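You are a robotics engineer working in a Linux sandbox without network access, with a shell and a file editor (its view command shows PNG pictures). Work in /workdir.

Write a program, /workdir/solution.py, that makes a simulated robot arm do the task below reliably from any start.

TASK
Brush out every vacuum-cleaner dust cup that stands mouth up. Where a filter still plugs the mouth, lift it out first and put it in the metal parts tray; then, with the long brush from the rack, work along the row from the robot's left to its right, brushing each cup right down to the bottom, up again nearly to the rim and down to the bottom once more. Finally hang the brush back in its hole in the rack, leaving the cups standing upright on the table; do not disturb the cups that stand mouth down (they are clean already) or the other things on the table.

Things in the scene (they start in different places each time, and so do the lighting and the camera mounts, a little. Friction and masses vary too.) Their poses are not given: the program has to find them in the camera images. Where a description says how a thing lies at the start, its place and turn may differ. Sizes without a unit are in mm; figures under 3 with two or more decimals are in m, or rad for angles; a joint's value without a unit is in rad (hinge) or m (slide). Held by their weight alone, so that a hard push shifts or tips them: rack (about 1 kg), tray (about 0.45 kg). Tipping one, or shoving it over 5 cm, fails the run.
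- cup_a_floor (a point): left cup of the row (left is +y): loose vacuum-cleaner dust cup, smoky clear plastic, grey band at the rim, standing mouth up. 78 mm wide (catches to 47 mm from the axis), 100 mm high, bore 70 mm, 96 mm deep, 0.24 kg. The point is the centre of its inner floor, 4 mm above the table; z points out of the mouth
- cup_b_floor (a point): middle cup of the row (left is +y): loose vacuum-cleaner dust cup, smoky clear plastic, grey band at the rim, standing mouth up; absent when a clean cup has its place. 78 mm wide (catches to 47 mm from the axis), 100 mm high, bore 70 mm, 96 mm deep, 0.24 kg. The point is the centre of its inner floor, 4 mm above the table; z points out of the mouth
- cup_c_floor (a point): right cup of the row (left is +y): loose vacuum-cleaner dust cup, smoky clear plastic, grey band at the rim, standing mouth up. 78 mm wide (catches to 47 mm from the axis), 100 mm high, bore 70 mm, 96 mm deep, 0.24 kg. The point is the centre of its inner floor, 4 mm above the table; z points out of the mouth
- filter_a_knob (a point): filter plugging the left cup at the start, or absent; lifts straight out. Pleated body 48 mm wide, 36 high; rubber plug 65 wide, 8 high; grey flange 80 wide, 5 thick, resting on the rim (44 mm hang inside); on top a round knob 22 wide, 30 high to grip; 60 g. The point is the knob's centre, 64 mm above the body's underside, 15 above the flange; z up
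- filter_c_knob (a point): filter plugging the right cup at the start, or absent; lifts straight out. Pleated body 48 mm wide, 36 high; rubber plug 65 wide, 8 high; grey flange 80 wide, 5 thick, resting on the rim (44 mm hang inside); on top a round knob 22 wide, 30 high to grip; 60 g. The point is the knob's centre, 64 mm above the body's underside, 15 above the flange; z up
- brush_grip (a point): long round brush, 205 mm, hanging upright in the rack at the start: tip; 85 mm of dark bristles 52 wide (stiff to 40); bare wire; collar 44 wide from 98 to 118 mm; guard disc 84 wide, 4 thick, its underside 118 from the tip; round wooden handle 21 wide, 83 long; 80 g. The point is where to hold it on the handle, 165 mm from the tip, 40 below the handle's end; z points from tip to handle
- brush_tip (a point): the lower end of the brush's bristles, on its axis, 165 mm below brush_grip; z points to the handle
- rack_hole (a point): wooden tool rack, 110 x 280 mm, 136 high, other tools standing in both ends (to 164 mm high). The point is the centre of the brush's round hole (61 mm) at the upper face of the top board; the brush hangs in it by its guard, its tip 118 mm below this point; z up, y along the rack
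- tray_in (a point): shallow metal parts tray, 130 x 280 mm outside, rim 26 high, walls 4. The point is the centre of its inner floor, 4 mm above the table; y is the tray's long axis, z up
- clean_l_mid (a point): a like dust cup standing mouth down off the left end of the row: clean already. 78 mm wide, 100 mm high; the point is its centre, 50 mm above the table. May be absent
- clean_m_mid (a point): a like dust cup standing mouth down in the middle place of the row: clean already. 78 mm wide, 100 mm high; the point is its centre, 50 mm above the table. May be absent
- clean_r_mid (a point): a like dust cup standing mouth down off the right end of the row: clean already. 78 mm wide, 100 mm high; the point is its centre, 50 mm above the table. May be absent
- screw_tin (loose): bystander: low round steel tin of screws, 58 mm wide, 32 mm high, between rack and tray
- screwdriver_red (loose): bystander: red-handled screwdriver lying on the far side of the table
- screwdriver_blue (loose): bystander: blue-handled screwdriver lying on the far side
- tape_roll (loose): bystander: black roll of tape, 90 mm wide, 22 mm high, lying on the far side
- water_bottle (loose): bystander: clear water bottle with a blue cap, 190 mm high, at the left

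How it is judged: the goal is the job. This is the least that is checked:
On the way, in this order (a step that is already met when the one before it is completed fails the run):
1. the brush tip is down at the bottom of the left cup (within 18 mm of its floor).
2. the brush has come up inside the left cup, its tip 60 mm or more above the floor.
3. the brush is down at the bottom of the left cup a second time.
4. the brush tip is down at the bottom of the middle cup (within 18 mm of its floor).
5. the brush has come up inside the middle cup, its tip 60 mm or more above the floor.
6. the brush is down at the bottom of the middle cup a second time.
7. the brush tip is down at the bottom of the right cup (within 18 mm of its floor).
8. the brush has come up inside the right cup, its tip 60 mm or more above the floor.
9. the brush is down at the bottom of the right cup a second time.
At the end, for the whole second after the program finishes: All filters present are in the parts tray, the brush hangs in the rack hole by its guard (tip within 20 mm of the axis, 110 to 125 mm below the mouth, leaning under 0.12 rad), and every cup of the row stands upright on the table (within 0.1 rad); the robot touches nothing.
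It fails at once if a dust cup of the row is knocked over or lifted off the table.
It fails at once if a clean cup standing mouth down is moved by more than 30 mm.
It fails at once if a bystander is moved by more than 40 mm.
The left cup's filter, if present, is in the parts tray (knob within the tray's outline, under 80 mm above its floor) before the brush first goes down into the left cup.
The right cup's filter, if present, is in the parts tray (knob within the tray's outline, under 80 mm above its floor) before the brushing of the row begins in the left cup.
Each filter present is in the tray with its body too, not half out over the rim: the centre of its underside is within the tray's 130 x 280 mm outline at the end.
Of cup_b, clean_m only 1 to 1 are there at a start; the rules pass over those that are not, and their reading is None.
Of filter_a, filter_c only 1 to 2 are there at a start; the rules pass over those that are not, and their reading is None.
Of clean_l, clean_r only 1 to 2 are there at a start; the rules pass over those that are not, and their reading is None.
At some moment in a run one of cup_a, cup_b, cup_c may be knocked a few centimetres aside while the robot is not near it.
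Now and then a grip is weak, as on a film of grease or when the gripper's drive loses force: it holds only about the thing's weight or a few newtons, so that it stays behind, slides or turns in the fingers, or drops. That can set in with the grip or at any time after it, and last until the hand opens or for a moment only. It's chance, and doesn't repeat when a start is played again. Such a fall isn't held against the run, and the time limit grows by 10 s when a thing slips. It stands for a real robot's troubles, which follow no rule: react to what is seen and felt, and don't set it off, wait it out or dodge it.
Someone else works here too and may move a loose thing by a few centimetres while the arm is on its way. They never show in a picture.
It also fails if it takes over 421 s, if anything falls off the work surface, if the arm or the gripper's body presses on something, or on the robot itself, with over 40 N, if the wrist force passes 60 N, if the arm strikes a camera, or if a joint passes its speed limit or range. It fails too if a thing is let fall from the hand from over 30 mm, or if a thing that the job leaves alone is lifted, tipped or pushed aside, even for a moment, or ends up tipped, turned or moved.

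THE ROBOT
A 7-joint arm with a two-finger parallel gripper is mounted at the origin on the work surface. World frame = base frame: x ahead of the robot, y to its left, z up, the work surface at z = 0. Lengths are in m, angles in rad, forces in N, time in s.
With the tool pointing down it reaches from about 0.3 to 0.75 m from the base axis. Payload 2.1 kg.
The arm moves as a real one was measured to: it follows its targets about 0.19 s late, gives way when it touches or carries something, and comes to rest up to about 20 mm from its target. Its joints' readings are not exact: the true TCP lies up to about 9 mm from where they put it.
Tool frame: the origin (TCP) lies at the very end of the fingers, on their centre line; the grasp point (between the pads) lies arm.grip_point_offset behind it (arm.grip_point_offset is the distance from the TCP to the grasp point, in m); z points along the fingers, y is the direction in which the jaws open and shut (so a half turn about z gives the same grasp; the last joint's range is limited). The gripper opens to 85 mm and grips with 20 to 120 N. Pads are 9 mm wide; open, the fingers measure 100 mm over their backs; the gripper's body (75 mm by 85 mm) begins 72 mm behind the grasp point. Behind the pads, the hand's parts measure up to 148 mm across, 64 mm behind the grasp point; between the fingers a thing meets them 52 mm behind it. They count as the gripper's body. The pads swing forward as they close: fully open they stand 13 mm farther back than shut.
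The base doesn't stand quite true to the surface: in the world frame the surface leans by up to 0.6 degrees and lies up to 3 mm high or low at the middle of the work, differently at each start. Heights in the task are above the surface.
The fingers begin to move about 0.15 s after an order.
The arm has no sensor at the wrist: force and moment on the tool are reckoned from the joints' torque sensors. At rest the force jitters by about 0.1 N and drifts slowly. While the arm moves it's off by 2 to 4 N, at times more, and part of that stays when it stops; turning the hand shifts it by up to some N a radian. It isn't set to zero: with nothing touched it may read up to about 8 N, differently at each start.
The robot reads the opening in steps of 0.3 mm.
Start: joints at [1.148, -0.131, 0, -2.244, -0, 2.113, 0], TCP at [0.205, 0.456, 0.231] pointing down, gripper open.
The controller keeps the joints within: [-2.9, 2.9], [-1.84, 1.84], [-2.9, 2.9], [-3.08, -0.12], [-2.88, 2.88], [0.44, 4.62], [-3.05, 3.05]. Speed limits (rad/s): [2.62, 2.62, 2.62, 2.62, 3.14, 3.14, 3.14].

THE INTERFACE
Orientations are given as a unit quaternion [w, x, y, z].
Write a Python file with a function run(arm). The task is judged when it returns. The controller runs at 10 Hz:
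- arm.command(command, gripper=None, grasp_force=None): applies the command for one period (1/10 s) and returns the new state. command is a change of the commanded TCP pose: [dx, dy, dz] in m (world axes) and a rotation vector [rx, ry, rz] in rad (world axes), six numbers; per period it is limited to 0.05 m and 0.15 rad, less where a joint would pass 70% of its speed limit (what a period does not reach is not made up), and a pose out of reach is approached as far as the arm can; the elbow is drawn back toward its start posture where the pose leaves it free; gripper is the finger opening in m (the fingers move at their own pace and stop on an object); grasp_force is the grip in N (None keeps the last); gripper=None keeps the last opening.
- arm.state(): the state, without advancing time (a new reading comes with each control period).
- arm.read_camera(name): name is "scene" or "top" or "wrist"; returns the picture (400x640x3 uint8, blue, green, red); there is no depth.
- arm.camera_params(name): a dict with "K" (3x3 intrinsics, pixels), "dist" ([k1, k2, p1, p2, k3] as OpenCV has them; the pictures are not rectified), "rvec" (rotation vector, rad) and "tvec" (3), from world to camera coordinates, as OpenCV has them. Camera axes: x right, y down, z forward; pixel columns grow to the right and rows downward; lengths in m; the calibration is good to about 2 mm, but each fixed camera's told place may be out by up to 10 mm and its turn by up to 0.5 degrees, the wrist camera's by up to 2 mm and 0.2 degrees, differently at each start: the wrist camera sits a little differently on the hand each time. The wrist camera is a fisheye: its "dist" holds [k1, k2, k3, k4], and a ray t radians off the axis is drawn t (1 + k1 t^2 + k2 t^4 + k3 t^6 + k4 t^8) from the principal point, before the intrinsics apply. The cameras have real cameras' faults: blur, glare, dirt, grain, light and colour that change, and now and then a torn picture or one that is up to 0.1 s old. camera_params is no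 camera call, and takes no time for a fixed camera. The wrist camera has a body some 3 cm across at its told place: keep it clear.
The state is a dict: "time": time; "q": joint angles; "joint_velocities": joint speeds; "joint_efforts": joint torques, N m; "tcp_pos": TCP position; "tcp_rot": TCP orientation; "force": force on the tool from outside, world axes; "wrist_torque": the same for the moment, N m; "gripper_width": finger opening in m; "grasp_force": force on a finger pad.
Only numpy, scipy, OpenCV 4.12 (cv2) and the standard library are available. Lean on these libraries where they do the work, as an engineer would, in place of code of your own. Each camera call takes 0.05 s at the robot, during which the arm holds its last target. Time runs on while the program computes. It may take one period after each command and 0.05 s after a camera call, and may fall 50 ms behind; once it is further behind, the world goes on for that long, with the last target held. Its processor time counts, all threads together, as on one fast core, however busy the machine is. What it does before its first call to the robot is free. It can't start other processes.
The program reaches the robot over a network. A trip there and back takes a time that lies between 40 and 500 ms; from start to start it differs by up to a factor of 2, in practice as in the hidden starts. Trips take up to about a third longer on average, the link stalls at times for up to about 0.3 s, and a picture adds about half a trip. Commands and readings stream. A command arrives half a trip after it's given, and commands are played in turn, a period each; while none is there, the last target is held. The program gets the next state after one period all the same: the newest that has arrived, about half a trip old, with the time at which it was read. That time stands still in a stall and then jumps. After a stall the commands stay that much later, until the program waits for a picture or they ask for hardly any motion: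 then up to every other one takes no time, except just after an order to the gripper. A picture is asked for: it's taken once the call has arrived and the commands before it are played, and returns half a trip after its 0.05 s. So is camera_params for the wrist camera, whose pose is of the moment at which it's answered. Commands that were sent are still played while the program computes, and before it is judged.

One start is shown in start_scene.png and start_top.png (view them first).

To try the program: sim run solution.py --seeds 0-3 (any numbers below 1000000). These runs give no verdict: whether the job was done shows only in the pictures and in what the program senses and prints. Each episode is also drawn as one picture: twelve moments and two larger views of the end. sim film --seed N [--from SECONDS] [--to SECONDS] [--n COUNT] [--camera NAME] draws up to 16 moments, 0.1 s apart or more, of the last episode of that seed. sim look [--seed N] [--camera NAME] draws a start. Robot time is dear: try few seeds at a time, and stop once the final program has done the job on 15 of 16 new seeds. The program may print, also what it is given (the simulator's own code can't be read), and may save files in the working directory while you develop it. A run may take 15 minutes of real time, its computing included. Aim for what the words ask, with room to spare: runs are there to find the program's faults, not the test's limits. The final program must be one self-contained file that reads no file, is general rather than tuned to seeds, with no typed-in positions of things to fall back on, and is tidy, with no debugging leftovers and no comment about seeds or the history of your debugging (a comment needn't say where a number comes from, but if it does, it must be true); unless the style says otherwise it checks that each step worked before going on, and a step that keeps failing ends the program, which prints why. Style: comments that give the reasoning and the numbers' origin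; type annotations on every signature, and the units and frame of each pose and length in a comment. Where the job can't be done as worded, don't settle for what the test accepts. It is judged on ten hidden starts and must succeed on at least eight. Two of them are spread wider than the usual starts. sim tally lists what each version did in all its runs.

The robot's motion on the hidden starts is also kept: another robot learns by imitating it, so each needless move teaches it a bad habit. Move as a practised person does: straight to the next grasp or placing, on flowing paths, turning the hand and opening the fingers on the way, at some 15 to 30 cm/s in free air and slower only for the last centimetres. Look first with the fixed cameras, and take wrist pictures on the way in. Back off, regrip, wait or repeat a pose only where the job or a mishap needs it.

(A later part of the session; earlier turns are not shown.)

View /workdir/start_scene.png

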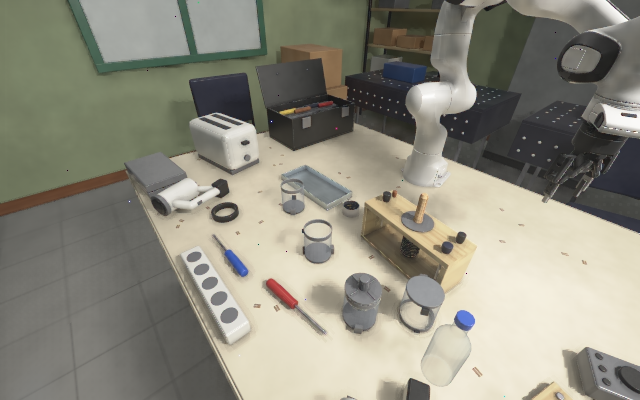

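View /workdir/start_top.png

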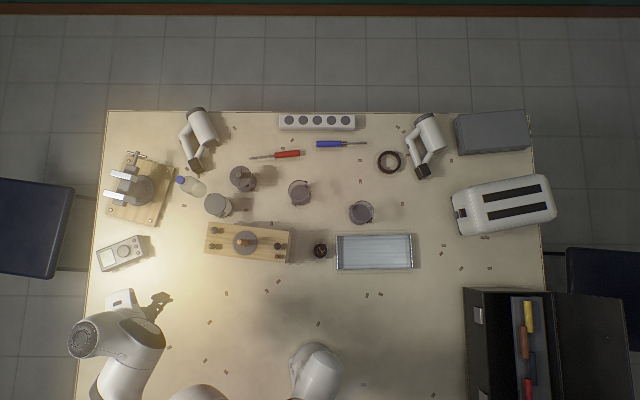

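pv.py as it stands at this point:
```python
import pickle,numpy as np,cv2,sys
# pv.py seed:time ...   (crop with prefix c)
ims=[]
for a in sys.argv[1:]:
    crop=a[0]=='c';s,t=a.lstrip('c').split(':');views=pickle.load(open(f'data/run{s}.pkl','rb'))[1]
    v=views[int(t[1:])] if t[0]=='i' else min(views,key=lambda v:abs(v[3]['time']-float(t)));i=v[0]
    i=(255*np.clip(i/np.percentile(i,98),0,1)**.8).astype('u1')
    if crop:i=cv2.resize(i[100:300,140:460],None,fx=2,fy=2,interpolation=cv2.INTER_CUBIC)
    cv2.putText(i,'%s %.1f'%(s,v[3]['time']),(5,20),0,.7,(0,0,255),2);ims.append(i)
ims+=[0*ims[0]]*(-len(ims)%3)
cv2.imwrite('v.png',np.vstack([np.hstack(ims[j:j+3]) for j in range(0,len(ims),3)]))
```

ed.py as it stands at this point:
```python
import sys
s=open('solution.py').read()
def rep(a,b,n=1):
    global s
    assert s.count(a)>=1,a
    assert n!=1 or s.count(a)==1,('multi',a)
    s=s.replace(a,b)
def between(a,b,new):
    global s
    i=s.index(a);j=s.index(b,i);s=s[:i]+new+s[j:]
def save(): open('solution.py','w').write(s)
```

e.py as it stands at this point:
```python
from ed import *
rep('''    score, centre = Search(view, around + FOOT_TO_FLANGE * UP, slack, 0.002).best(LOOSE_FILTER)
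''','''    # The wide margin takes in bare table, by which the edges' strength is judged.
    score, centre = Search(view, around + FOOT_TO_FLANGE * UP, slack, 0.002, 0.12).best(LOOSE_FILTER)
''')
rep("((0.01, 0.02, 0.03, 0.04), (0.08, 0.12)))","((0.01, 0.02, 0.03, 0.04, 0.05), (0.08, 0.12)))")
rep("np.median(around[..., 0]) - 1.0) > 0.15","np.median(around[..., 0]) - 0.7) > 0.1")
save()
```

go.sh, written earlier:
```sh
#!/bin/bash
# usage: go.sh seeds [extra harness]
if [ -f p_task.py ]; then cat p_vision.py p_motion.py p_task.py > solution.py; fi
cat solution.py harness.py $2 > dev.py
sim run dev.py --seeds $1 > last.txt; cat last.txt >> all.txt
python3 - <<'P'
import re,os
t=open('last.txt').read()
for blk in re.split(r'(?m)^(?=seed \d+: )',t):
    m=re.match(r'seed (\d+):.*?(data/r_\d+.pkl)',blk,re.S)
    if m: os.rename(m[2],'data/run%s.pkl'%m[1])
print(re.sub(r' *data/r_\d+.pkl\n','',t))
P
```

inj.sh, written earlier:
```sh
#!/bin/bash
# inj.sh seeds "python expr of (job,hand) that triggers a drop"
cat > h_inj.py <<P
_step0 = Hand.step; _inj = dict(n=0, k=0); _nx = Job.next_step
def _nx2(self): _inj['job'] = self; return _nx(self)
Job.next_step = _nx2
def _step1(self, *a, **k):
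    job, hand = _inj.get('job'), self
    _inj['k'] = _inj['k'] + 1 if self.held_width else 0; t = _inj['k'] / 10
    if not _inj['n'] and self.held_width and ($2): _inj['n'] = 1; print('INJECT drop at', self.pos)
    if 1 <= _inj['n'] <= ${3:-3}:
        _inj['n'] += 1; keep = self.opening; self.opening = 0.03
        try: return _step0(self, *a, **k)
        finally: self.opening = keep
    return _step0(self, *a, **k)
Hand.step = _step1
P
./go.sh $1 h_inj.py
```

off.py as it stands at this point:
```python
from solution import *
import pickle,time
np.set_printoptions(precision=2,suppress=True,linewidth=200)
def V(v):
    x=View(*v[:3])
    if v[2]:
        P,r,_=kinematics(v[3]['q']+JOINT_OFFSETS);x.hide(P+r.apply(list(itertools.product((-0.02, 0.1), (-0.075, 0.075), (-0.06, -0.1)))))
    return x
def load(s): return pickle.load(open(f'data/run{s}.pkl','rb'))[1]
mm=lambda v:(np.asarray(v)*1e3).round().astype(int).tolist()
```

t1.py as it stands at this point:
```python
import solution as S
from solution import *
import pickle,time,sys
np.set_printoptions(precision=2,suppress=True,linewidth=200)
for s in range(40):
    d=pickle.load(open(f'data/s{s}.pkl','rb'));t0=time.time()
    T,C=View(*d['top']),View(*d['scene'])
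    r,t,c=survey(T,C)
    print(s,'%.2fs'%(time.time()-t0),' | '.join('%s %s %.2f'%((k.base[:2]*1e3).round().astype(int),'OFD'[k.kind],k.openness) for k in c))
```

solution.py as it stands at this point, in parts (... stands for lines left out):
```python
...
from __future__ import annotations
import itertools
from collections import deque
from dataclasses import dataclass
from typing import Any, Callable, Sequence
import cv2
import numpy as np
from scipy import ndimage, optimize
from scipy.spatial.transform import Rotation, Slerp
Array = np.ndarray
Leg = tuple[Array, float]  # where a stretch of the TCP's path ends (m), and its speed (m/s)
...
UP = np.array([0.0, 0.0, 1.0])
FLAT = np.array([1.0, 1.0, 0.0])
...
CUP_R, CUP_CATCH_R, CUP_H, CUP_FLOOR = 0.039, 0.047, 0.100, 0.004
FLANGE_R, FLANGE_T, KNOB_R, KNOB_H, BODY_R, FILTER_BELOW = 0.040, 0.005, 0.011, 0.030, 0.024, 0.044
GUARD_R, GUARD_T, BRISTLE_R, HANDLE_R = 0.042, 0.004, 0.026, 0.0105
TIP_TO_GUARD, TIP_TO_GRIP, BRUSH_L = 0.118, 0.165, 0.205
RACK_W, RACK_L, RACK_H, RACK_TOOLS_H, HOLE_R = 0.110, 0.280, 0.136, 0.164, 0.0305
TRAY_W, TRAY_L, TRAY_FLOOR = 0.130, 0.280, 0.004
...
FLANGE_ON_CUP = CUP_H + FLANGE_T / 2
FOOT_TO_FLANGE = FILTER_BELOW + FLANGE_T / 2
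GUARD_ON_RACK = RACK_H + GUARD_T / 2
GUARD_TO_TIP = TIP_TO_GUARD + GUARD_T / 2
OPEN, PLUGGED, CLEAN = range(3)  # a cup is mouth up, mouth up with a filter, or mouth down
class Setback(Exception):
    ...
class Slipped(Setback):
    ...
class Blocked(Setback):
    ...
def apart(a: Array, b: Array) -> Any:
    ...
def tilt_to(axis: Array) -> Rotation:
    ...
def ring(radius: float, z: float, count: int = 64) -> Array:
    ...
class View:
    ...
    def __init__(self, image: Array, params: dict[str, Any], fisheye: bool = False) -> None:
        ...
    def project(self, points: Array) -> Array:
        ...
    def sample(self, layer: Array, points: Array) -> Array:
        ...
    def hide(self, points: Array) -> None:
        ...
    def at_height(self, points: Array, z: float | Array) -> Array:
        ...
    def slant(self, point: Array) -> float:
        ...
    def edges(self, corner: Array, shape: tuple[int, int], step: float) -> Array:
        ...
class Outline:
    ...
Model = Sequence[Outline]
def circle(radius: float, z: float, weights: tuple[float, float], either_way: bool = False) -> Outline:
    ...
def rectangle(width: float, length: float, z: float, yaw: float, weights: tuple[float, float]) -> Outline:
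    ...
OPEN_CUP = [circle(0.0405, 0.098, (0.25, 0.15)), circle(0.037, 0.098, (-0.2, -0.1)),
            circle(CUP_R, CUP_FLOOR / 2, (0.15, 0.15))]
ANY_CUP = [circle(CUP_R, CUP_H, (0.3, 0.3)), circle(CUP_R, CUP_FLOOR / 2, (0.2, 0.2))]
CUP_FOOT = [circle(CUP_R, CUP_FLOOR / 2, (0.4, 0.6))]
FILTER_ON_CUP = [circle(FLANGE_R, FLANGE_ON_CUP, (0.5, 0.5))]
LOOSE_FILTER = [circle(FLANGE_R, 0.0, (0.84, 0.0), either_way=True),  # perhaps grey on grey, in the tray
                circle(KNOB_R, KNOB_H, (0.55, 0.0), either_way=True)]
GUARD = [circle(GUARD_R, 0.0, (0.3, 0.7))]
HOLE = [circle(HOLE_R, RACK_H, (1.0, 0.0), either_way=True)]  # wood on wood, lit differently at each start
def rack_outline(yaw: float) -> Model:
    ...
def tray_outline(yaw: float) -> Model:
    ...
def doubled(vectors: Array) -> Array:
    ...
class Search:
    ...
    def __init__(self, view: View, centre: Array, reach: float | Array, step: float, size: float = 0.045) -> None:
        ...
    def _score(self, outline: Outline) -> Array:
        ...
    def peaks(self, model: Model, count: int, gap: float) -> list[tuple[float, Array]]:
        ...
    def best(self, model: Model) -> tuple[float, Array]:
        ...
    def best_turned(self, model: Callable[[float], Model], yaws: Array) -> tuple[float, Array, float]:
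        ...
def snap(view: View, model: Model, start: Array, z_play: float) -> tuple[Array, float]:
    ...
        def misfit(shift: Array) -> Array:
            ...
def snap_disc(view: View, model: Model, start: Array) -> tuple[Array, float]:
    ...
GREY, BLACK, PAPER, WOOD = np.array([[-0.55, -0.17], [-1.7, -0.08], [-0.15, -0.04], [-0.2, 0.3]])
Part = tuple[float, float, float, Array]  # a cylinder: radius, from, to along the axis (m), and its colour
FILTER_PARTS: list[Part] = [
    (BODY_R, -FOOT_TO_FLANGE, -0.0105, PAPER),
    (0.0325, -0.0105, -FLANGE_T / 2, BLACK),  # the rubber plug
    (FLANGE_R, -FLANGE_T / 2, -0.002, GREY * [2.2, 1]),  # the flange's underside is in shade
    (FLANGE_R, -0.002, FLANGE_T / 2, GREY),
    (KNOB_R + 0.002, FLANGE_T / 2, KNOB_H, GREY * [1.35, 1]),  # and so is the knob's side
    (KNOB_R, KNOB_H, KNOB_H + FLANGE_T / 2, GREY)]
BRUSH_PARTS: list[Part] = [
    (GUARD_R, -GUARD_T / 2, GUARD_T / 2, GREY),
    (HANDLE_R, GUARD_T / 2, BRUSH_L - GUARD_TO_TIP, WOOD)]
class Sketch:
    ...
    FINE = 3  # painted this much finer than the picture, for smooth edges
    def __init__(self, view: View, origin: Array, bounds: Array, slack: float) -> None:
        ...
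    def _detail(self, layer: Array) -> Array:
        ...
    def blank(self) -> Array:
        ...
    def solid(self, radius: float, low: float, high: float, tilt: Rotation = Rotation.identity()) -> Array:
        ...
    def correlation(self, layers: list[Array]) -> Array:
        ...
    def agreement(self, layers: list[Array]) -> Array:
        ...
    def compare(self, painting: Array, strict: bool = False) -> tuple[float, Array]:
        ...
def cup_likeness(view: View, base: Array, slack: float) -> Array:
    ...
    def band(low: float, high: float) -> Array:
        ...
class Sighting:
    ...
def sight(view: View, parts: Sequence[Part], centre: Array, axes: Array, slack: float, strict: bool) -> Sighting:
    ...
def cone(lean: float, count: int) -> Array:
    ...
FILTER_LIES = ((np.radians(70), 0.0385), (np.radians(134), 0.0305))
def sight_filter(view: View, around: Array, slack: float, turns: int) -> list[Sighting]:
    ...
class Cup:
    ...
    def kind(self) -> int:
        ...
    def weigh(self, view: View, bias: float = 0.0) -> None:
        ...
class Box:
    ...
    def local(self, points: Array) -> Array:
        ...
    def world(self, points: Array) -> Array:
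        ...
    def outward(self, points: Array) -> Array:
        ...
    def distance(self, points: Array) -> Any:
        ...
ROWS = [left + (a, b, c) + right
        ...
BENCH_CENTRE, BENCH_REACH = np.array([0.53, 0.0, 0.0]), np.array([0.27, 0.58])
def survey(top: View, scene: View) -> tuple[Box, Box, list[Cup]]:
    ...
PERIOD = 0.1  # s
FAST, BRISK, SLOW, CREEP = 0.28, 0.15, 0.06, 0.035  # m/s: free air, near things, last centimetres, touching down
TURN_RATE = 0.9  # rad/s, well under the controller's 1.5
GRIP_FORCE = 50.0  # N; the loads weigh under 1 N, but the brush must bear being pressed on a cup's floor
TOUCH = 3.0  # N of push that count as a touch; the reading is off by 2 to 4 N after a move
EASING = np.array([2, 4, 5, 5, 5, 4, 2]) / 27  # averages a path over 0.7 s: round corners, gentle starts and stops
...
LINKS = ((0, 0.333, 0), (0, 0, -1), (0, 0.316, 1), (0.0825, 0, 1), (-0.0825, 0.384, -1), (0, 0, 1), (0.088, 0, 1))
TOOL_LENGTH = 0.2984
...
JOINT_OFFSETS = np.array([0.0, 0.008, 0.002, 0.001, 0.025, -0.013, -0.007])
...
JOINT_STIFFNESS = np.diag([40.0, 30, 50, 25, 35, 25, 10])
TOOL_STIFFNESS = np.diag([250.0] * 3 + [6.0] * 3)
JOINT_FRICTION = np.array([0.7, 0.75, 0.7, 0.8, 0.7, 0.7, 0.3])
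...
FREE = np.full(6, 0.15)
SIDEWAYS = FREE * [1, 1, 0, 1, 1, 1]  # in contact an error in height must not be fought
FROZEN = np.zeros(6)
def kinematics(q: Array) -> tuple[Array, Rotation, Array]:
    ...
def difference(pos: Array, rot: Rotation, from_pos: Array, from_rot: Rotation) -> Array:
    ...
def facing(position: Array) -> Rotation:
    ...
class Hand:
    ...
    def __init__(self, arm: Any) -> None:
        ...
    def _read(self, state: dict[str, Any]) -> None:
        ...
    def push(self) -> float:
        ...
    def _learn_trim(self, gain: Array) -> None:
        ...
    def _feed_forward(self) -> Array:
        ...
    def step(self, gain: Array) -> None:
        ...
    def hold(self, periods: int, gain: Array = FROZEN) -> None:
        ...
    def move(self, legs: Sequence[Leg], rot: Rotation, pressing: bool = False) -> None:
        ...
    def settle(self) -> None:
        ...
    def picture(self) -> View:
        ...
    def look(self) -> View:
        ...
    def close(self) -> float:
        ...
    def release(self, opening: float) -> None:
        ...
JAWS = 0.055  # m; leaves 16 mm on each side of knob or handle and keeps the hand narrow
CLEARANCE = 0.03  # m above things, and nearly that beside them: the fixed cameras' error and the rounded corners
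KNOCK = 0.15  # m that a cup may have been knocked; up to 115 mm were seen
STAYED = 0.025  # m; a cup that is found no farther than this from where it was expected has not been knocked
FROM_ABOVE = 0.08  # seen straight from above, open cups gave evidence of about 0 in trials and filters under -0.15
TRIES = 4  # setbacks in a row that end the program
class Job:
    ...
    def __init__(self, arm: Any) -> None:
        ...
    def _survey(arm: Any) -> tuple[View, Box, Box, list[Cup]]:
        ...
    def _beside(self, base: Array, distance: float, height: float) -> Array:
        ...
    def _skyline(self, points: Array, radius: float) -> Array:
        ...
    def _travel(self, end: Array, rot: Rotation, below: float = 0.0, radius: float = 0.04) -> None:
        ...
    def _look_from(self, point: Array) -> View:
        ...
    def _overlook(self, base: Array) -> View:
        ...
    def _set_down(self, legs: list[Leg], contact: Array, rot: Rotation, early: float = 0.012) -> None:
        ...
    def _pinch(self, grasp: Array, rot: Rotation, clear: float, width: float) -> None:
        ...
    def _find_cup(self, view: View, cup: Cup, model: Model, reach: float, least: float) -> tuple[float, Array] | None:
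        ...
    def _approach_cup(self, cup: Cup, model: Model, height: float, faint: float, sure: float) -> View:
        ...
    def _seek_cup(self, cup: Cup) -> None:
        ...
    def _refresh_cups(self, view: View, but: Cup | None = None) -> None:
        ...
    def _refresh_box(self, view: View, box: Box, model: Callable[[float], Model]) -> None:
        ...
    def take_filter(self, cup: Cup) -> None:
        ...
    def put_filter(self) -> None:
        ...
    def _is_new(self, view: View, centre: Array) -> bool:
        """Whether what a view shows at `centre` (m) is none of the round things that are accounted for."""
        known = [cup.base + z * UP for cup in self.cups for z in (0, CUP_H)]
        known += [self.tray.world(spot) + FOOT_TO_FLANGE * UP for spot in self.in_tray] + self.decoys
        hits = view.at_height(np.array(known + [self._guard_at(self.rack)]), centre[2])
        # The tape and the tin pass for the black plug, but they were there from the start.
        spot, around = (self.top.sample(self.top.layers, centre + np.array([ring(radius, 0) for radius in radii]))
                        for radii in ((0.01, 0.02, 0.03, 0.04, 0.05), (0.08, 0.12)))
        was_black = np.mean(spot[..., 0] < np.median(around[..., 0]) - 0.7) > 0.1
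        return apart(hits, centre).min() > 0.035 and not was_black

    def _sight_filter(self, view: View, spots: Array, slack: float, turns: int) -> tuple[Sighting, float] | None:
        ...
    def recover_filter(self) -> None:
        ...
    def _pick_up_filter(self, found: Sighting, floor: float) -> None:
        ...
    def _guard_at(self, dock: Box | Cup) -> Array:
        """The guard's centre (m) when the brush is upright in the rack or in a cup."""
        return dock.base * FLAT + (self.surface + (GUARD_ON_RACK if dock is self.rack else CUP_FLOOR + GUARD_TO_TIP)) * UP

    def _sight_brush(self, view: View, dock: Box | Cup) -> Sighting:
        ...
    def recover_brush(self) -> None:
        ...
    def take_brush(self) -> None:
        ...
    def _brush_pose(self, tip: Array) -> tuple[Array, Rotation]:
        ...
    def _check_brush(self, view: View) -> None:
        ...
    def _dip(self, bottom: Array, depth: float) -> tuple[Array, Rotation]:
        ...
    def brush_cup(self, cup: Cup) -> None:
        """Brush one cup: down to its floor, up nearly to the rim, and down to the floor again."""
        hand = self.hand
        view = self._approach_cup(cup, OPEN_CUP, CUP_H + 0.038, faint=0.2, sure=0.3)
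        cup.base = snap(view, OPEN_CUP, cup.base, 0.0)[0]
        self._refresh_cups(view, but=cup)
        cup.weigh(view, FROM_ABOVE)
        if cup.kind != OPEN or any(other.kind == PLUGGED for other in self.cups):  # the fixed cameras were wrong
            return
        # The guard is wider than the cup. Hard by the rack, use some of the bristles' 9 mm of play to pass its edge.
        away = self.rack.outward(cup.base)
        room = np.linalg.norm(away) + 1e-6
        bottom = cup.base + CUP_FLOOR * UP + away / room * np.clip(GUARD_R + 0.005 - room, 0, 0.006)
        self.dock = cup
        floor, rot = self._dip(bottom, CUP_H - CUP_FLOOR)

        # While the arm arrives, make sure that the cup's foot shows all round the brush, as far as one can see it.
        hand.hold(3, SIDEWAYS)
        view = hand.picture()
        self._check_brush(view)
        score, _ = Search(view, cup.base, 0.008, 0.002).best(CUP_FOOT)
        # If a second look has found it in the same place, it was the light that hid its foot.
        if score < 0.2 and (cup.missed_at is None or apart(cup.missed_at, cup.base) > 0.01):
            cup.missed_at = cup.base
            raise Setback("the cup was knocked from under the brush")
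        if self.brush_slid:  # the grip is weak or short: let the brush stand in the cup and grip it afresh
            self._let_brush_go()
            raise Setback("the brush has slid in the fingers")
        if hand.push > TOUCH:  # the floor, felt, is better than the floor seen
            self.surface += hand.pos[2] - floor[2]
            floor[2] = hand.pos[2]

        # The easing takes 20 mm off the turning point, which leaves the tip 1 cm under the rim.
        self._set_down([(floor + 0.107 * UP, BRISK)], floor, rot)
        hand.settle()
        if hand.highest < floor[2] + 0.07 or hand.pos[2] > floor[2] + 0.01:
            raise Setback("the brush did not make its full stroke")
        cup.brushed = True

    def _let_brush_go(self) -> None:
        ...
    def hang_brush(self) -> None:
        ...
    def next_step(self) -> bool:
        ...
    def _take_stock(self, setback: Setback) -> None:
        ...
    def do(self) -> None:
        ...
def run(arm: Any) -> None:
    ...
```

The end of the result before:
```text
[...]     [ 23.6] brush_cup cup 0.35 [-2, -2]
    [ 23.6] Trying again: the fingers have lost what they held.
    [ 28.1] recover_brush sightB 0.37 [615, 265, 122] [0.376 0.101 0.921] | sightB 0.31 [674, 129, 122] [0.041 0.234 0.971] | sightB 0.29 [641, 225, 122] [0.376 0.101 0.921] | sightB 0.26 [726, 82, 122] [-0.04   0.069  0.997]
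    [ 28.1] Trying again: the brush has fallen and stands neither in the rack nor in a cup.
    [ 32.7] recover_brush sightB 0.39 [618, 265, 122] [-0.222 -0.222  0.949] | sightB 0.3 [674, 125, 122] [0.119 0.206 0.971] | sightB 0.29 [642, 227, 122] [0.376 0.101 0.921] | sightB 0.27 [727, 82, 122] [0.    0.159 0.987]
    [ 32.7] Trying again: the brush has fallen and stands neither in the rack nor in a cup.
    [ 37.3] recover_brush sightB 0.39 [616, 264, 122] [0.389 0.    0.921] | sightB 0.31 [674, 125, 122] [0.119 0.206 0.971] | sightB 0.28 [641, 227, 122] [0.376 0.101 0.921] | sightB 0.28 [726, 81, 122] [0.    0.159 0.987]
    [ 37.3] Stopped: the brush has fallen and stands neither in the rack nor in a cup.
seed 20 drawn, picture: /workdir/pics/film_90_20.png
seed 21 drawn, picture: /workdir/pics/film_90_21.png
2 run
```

```bash
cd /workdir && python3 pv.py 16:i3 16:i4 16:i8 21:i-1 21:i-2 20:27
```

View /workdir/v.png

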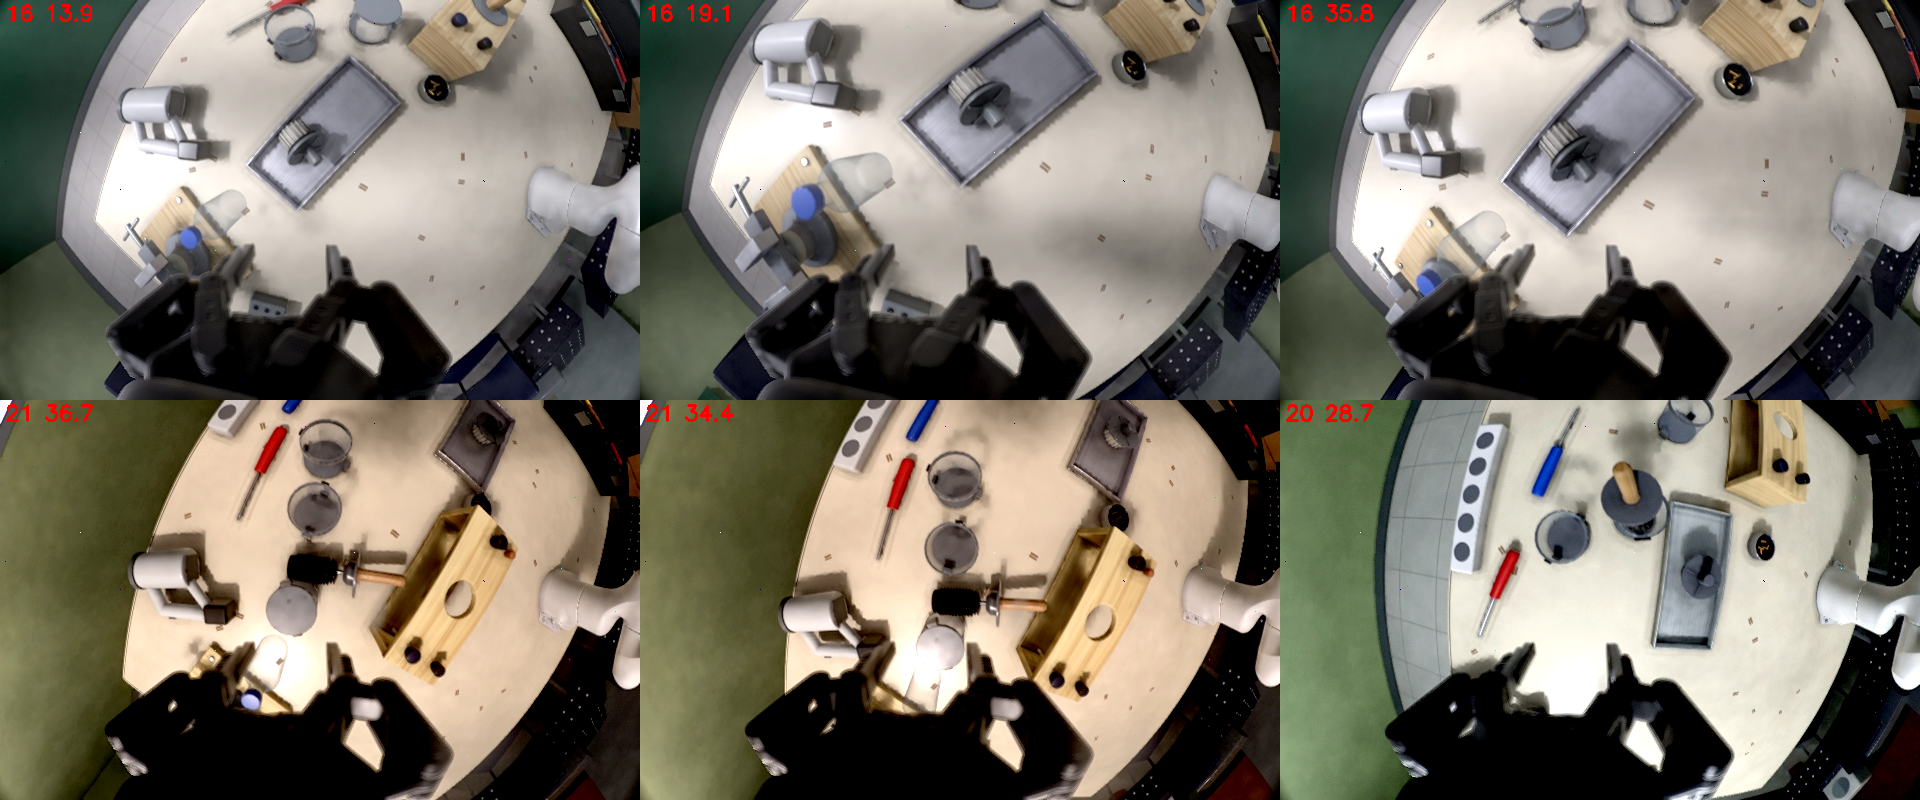

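```bash
cd /workdir && cat > e.py <<'P'
from ed import *
rep("        return apart(hits, centre).min() > 0.035 and not was_black","        return apart(hits, centre).min() > 0.035 and not (was_black and self.tray.distance(centre) > 1e-6)")
rep("# The tape and the tin pass for the black plug, but they were there from the start.","# The tape and the tin pass for the black plug, but they were there from the start. So was the dark tray.")
between("        if hand.push > TOUCH:  # the floor, felt","\n        # The easing","""        # The floor, felt, is better than the floor seen; if it is not felt, it lies a little deeper.
        error = hand.pos[2] - floor[2] if hand.push > TOUCH else -0.003
        self.surface += error
        floor[2] += error
""")
rep('''        return dock.base * FLAT + (self.surface + (GUARD_ON_RACK if dock is self.rack else CUP_FLOOR + GUARD_TO_TIP)) * UP
''','''        height = GUARD_ON_RACK if dock is self.rack else CUP_FLOOR + GUARD_TO_TIP
        return dock.base * FLAT + (self.surface + height) * UP
''')
save()
P
python3 e.py; awk 'length>120{print FILENAME": "FNR}' solution.py; ./inj.sh 16 "t>1.2"; ./go.sh 100-103
```

```text
seed 16: ran (38.02 s, 12.07 s of it while the program computed)
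  peaks (forces smoothed over 0.04 s; joint_speed as a share of its limit): {'wrist_N': 3.75, 'joint_speed': 0.3}; upsets: ['tray was moved 20 mm at 3.8 s']
  printed:
    [  2.2] F[683, 180]-0.24 D[593, 57]-0.24 F[671, -69]-0.26 D[551, -357]-inf rack [460, -100] tray [515, 290]
    [  9.1] take_filter cup 0.92 [2, 10] | disc 0.88 z 3 | close [0, 0, -2] 19 50
    [ 10.3] INJECT drop at [0.688 0.195 0.13 ]
    [ 11.5] put_filter 
    [ 11.5] Trying again: the fingers have lost what they held.
    [ 19.8] recover_filter sightF 0.63 [515, 332, 49] [0. 0. 1.] | noF
    [ 19.8] Trying again: what seemed to be the dropped filter is something else.
    [ 28.1] recover_filter sightF 0.62 [594, 344, 41] [0.94  0.    0.342] | noF
    [ 28.1] Trying again: what seemed to be the dropped filter is something else.
    [ 36.5] recover_filter sightF 0.64 [519, 433, 41] [0.    0.94  0.342] | noF
    [ 36.5] Stopped: what seemed to be the dropped filter is something else.
seed 16 drawn, picture: /workdir/pics/film_91_16.png
1 run

seed 100: ran (69.16 s, 0.8 s of it while the program computed)
  peaks (forces smoothed over 0.04 s; joint_speed as a share of its limit): {'wrist_N': 7.84, 'joint_speed': 0.34}; upsets: ['cup_c knocked at 7.9 s']
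  printed:
    [  1.5] D[578, 351]-inf F[665, 126]-0.33 O[716, -60]0.64 F[602, -138]-0.29 D[611, -375]-inf rack [455, 230] tray [425, -180]
    [  7.3] take_filter cup 0.93 [10, 20] | disc 0.81 z -4 | close [-1, 0, -1] 20 50
    [ 12.9] put_filter release 4.4
    [ 18.3] take_filter cup 0.66 [82, 34] | disc 0.67 z 8 | close [0, 1, -1] 19 51
    [ 23.7] put_filter release 7.0
    [ 29.7] take_brush disc 0.91 z 136 | close [0, 0, 0] 19 49
    [ 39.5] brush_cup cup 0.49 [4, -4] | foot 0.38 | top 82 push 5.2
    [ 48.8] brush_cup cup 0.45 [0, -2] | foot 0.25 | top 87 push 6.9
    [ 57.8] brush_cup cup 0.41 [0, -4] | foot 0.4 | top 88 push 3.3
    [ 67.7] hang_brush hole 0.73 | release 7.1 | disc 0.89 z 136
    [ 67.7] Done: the filters are in the tray, the cups are brushed and the brush hangs in the rack.
seed 101: ran (64.68 s, 0.6 s of it while the program computed)
  peaks (forces smoothed over 0.04 s; joint_speed as a share of its limit): {'wrist_N': 8.64, 'joint_speed': 0.33}; upsets: ['cup_a knocked at 29.4 s']
  printed:
    [  1.8] D[656, 372]-inf F[614, 195]-0.28 D[743, 105]-0.37 F[644, -111]-0.25 rack [500, -150] tray [420, 275]
    [  8.6] take_filter cup 0.96 [-6, 6] | disc 0.94 z -3 | close [-2, 0, -2] 20 49
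    [ 13.9] put_filter release 0.8
    [ 20.6] take_filter cup 0.95 [-6, 4] | disc 0.94 z -2 | close [-1, 1, -2] 20 49
    [ 26.7] put_filter release -0.6
    [ 32.9] take_brush disc 0.95 z 135 | close [-1, 0, -1] 19 49
    [ 43.6] brush_cup cup 0.55 [-38, -20] | foot 0.39 | top 85 push 4.4
    [ 54.1] brush_cup cup 0.45 [-4, 4] | foot 0.36 | top 88 push 3.2
    [ 63.2] hang_brush hole 0.93 | release 1.9 | disc 0.92 z 135
    [ 63.2] Done: the filters are in the tray, the cups are brushed and the brush hangs in the rack.
seed 102: ran (70.48 s, 0.68 s of it while the program computed)
  peaks (forces smoothed over 0.04 s; joint_speed as a share of its limit): {'wrist_N': 9.58, 'joint_speed': 0.37}; upsets: ['cup_c knocked at 10.5 s', 'tray was moved 26 mm at 12.0 s']
  printed:
    [  1.8] D[530, 426]-inf F[572, 252]-0.23 D[641, -24]-0.29 F[527, -120]-0.14 D[590, -384]-inf rack [425, 280] tray [380, -220]
    [  8.9] take_filter cup 0.91 [-16, -12] | disc 0.95 z -1 | close [-3, 1, 1] 19 50
    [ 15.6] put_filter release 5.9
    [ 24.0] take_filter cup 0.61 [58, 50] | cup 0.92 [2, -2] | disc 0.88 z -1 | close [0, 1, -2] 19 50
    [ 29.8] put_filter release -2.4
    [ 37.1] take_brush disc 1.0 z 134 | close [-1, -1, 0] 19 49
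    [ 48.1] brush_cup cup 0.39 [-4, -4] | foot 0.32 | top 89 push 2.5
    [ 58.7] brush_cup cup 0.38 [0, 2] | foot 0.36 | top 88 push 4.6
    [ 69.0] hang_brush hole 0.87 | release 3.4 | disc 0.91 z 134
    [ 69.0] Done: the filters are in the tray, the cups are brushed and the brush hangs in the rack.
seed 103: ran (7.03 s, 1.74 s of it while the program computed)
  peaks (forces smoothed over 0.04 s; joint_speed as a share of its limit): {'wrist_N': 0.04, 'joint_speed': 0.0}
  printed:
    [  5.6] Stopped: the fixed cameras do not show the rack, the tray and the row of cups.
seed 100 drawn, picture: /workdir/pics/film_95_100.png
seed 101 drawn, picture: /workdir/pics/film_95_101.png
seed 102 drawn, picture: /workdir/pics/film_95_102.png
4 run
```

```bash
cd /workdir && python3 pv.py 103:i0 103:i1 16:i3 16:i4 100:15.5 100:45; cat > a.py <<'P'
from off import *
import sys
def tr(fr,ev,arg):
    if fr.f_code.co_name!='survey': return
    if ev in('return',):
        L=fr.f_locals;print(L['rack_score'],L['rack'],L['tray_score'],L['tray'],L['row'],L['kinds'])
        for i,(s,v) in enumerate(zip(L['spots'],L['votes'])): print(i,mm(s),v)
    return tr
vs=load(sys.argv[1]);a,b=V(vs[0]),V(vs[1]);sys.settrace(tr)
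try: survey(a,b)
except Setback: pass
P
cp a.py sv.py; python3 sv.py 103
```

View /workdir/v.png

```text
0.7259658575057983 Box(base=array([0.51, 0.31, 0.  ]), yaw=np.float64(0.0), size=(0.11, 0.28)) 0.7715254426002502 Box(base=array([ 0.4 , -0.21,  0.  ]), yaw=np.float64(0.06981317007977318), size=(0.13, 0.28)) (np.int64(2), np.int64(5), np.int64(8), np.int64(10)) (1, 0, 1, 2)
0 [434, 537, 0] [0.44 0.39 0.27]
1 [581, 534, 0] [0.13 0.19 0.15]
2 [428, 489, 0] [0.36 0.44 0.51]
3 [428, 489, 0] [0.36 0.44 0.51]
4 [791, -15, 0] [0.42 0.27 0.29]
5 [572, -21, 0] [0.96 0.87 0.65]
6 [569, -21, 0] [0.95 0.9  0.66]
7 [617, -216, 0] [0.93 1.   0.85]
8 [623, -225, 0] [0.95 1.06 0.87]
9 [740, -273, 0] [0.24 0.16 0.3 ]
10 [596, -321, 0] [0.57 0.73 0.8 ]
11 [599, -324, 0] [0.57 0.74 0.79]
```

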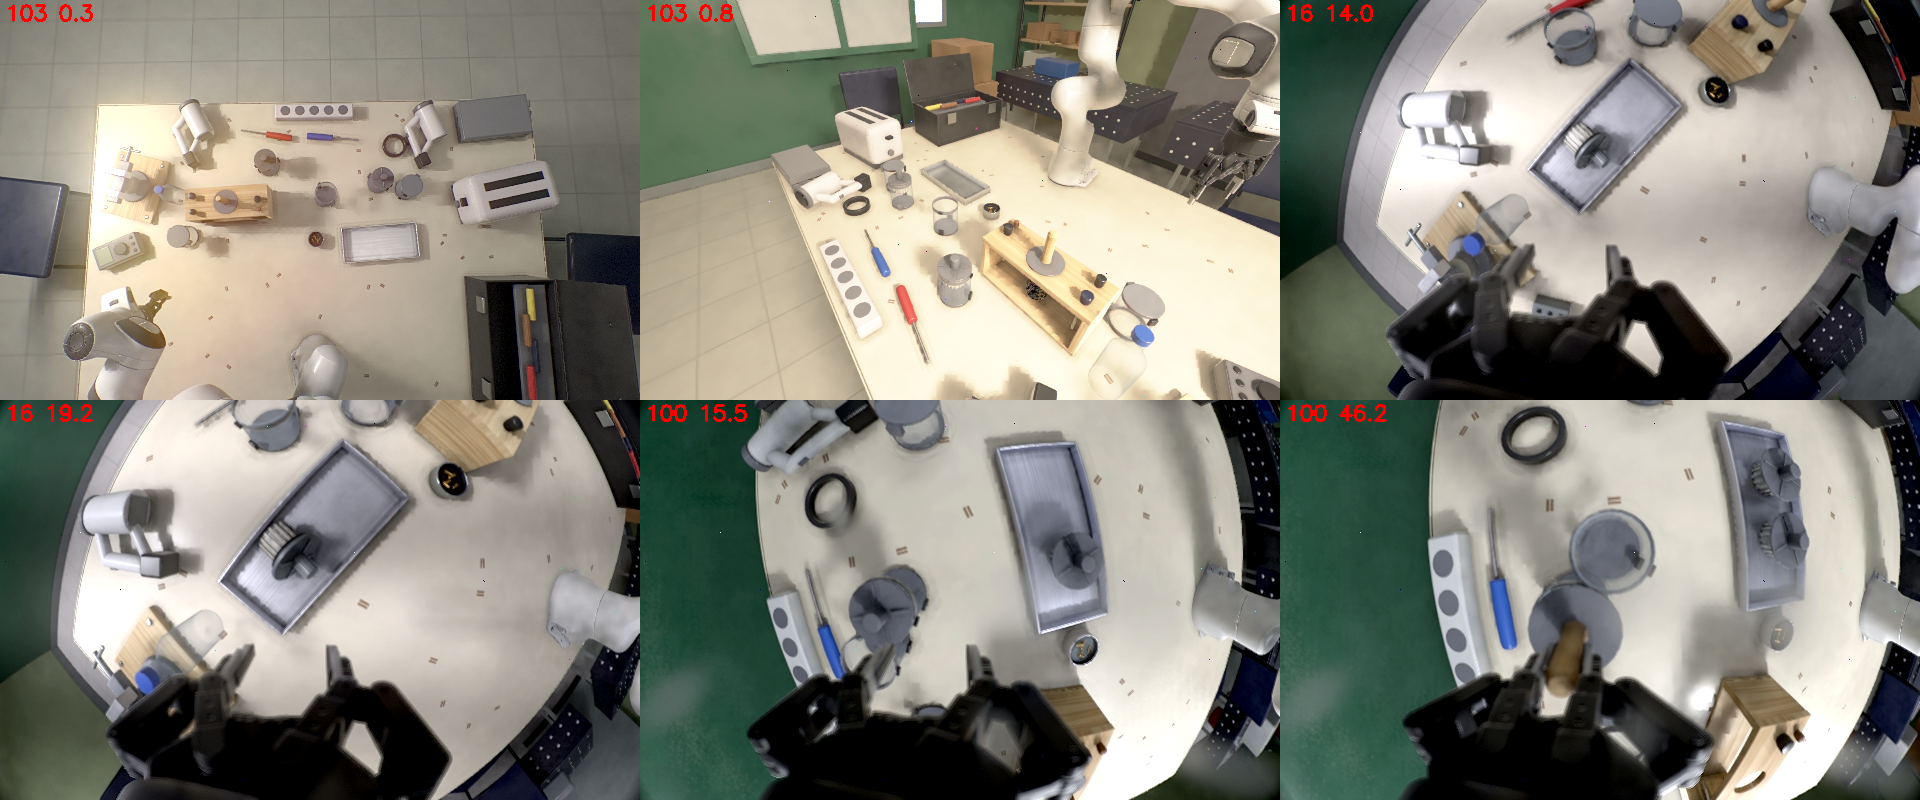

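```bash
cd /workdir && cat probe0.py; ls -t old | head -30; ls data/*.pkl | grep -v "run\|/s[0-9]"
```

```text
import numpy as np, cv2, pickle, time, os
def run(arm):
    d={}
    for n in ['scene','top']:
        d[n]=(arm.read_camera(n),arm.camera_params(n))
    d['s']=arm.state(); d['wp']=arm.camera_params('wrist')
    f='data/p0_%d.pkl'%time.time_ns()
    pickle.dump(d,open(f,'wb')); print(f)
p_task.py
p_vision.py
p_motion.py
data/probe1.pkl
```

```bash
cd /workdir && sim run probe0.py --seeds 200-299 > probe.txt; python3 - <<'P'
import re,os,pickle
t=open('probe.txt').read();n=0
for blk in re.split(r'(?m)^(?=seed \d+: )',t):
    m=re.match(r'seed (\d+):.*?(data/p0_\d+.pkl)',blk,re.S)
    if m: os.rename(m[2],'data/s%s.pkl'%m[1]);n+=1
print(n)
for s in (100,101,102,103):
    v=pickle.load(open(f'data/run{s}.pkl','rb'))[1];pickle.dump(dict(top=v[0][:2],scene=v[1][:2]),open(f'data/s{s}.pkl','wb'))
v=pickle.load(open('data/keep/run20.pkl','rb'))
P
head -5 probe.txt; tail -2 probe.txt
cat > t1.py <<'P'
from off import *
import sys
from multiprocessing import Pool
SEEDS=list(range(40))+[100,101,102,103]+list(range(200,300))
def one(s):
    d=pickle.load(open(f'data/s{s}.pkl','rb'));t0=time.process_time();L={}
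    T,C=View(*d['top']),View(*d['scene'])
    def tr(fr,ev,arg):
        if fr.f_code.co_name!='survey': return
        if ev=='return': L.update(fr.f_locals)
        return tr
    sys.settrace(tr)
    try: r,t,c=survey(T,C)
    except Setback: c=None
    sys.settrace(None)
    return s,c and [(k.kind,k.base,k.openness) for k in c],L['rack'],L['tray'],L['rack_score'],L['tray_score'],L['votes'][L['row'],L['kinds']] if L['row'] else np.zeros(1),time.process_time()-t0
if __name__=='__main__':
    R=Pool(8).map(one,SEEDS);pickle.dump(R,open('data/survey.pk','wb'))
    try: G=pickle.load(open('data/truth.pk','rb'))
    except: G={}
    for s,c,r,t,rs,ts,v,dt in R:
        bad=s in G and (not c or len(c)!=len(G[s]) or any(a[0]!=b[0] or apart(a[1],b[1])>.03 for a,b in zip(c,G[s])))
        if bad or not c or v.min()<float(sys.argv[1]) or rs<.6 or ts<.5:
            print(s,'BAD' if bad else '','r%.2f t%.2f'%(rs,ts),v,c and ' '.join('%s%s%.2f'%('OFD'[k],mm(b[:2]),o) for k,b,o in c))
    print('time',np.mean([r[-1] for r in R]),'minvote pct',np.percentile([r[6].min() for r in R],[0,5,25,50]))
P
nproc; python3 t1.py 0.7
```

```text
100
seed 200: ran (2.8 s)
  peaks (forces smoothed over 0.04 s; joint_speed as a share of its limit): {'wrist_N': 0.05, 'joint_speed': 0.0}
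  printed:
    data/p0_1799217651540924115.pkl
seed 201: ran (2.43 s)
    data/p0_1799217788762868272.pkl
100 run
4
103  r0.73 t0.77 [0.44 0.96 1.06 0.8 ] None
203  r0.97 t0.92 [0.79 0.92 0.8  0.68] D[644, 360]-inf F[614, 153]-0.21 O[704, -78]0.35 F[551, -366]-0.16
219  r0.95 t0.81 [0.89 0.62 1.16 0.95] F[689, 96]-0.13 O[575, -15]0.07 F[575, -165]-0.22 D[515, -384]-inf
222  r0.73 t0.89 [0.9  0.64 1.35 0.99] O[677, 147]0.12 O[497, -57]0.13 F[602, -252]-0.24 D[557, -381]-inf
227  r0.99 t0.85 [1.25 1.09 0.7  1.07 1.05] D[605, 372]-inf F[620, 189]-0.25 O[698, 72]0.01 O[653, -66]0.18 D[590, -345]-inf
254  r0.98 t0.76 [0.93 1.14 1.1  0.7 ] O[719, 45]0.11 D[647, -63]-0.16 F[671, -222]-0.17 D[587, -342]-inf
time 0.4436914058263889 minvote pct [0.44 0.73 0.92 1.03]
```

```bash
cd /workdir && cat > mt.py <<'P'
from off import *
import sys
R={r[0]:r for r in pickle.load(open('data/survey.pk','rb'))}
S=[int(a) for a in sys.argv[2:]];cam=sys.argv[1];ims=[]
for s in S:
    d=pickle.load(open(f'data/s{s}.pkl','rb'));row=[]
    for n in cam.split(','):
        v=View(*d[n]);i=d[n][0];i=(255*np.clip(i/np.percentile(i,98),0,1)**.9).astype('u1')
        x0,y0,w,h=(140,120,340,150) if n=='top' else (190,130,380,270)
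        k=1.4 if n=='top' else 1.0 
        if len(S)<10:k*=1.4
        i=cv2.resize(i[y0:y0+h,x0:x0+w],None,fx=k,fy=k,interpolation=cv2.INTER_CUBIC)
        for kind,b,o in R[s][1] or []:
            p=(v.project(b+(.1 if n=='top' else 0.)*UP)-[x0,y0])*k
            cv2.putText(i,'OFD'[kind],(int(p[0])-5,int(p[1])+(-20 if n=='top' else 28)),0,.55,(0,0,255),2)
        cv2.putText(i,str(s),(2,14),0,.55,(255,0,0),2);row.append(i)
    H=max(r.shape[0] for r in row);ims.append(np.hstack([np.pad(r,((0,H-r.shape[0]),(0,0),(0,0))) for r in row]))
c=max(1,round(2000/ims[0].shape[1]));ims+=[0*ims[0]]*(-len(ims)%c)
cv2.imwrite('v.png',np.vstack([np.hstack(ims[j:j+c]) for j in range(0,len(ims),c)]))
P
python3 mt.py top,scene 103 203 219 222 227 254
```

View /workdir/v.png

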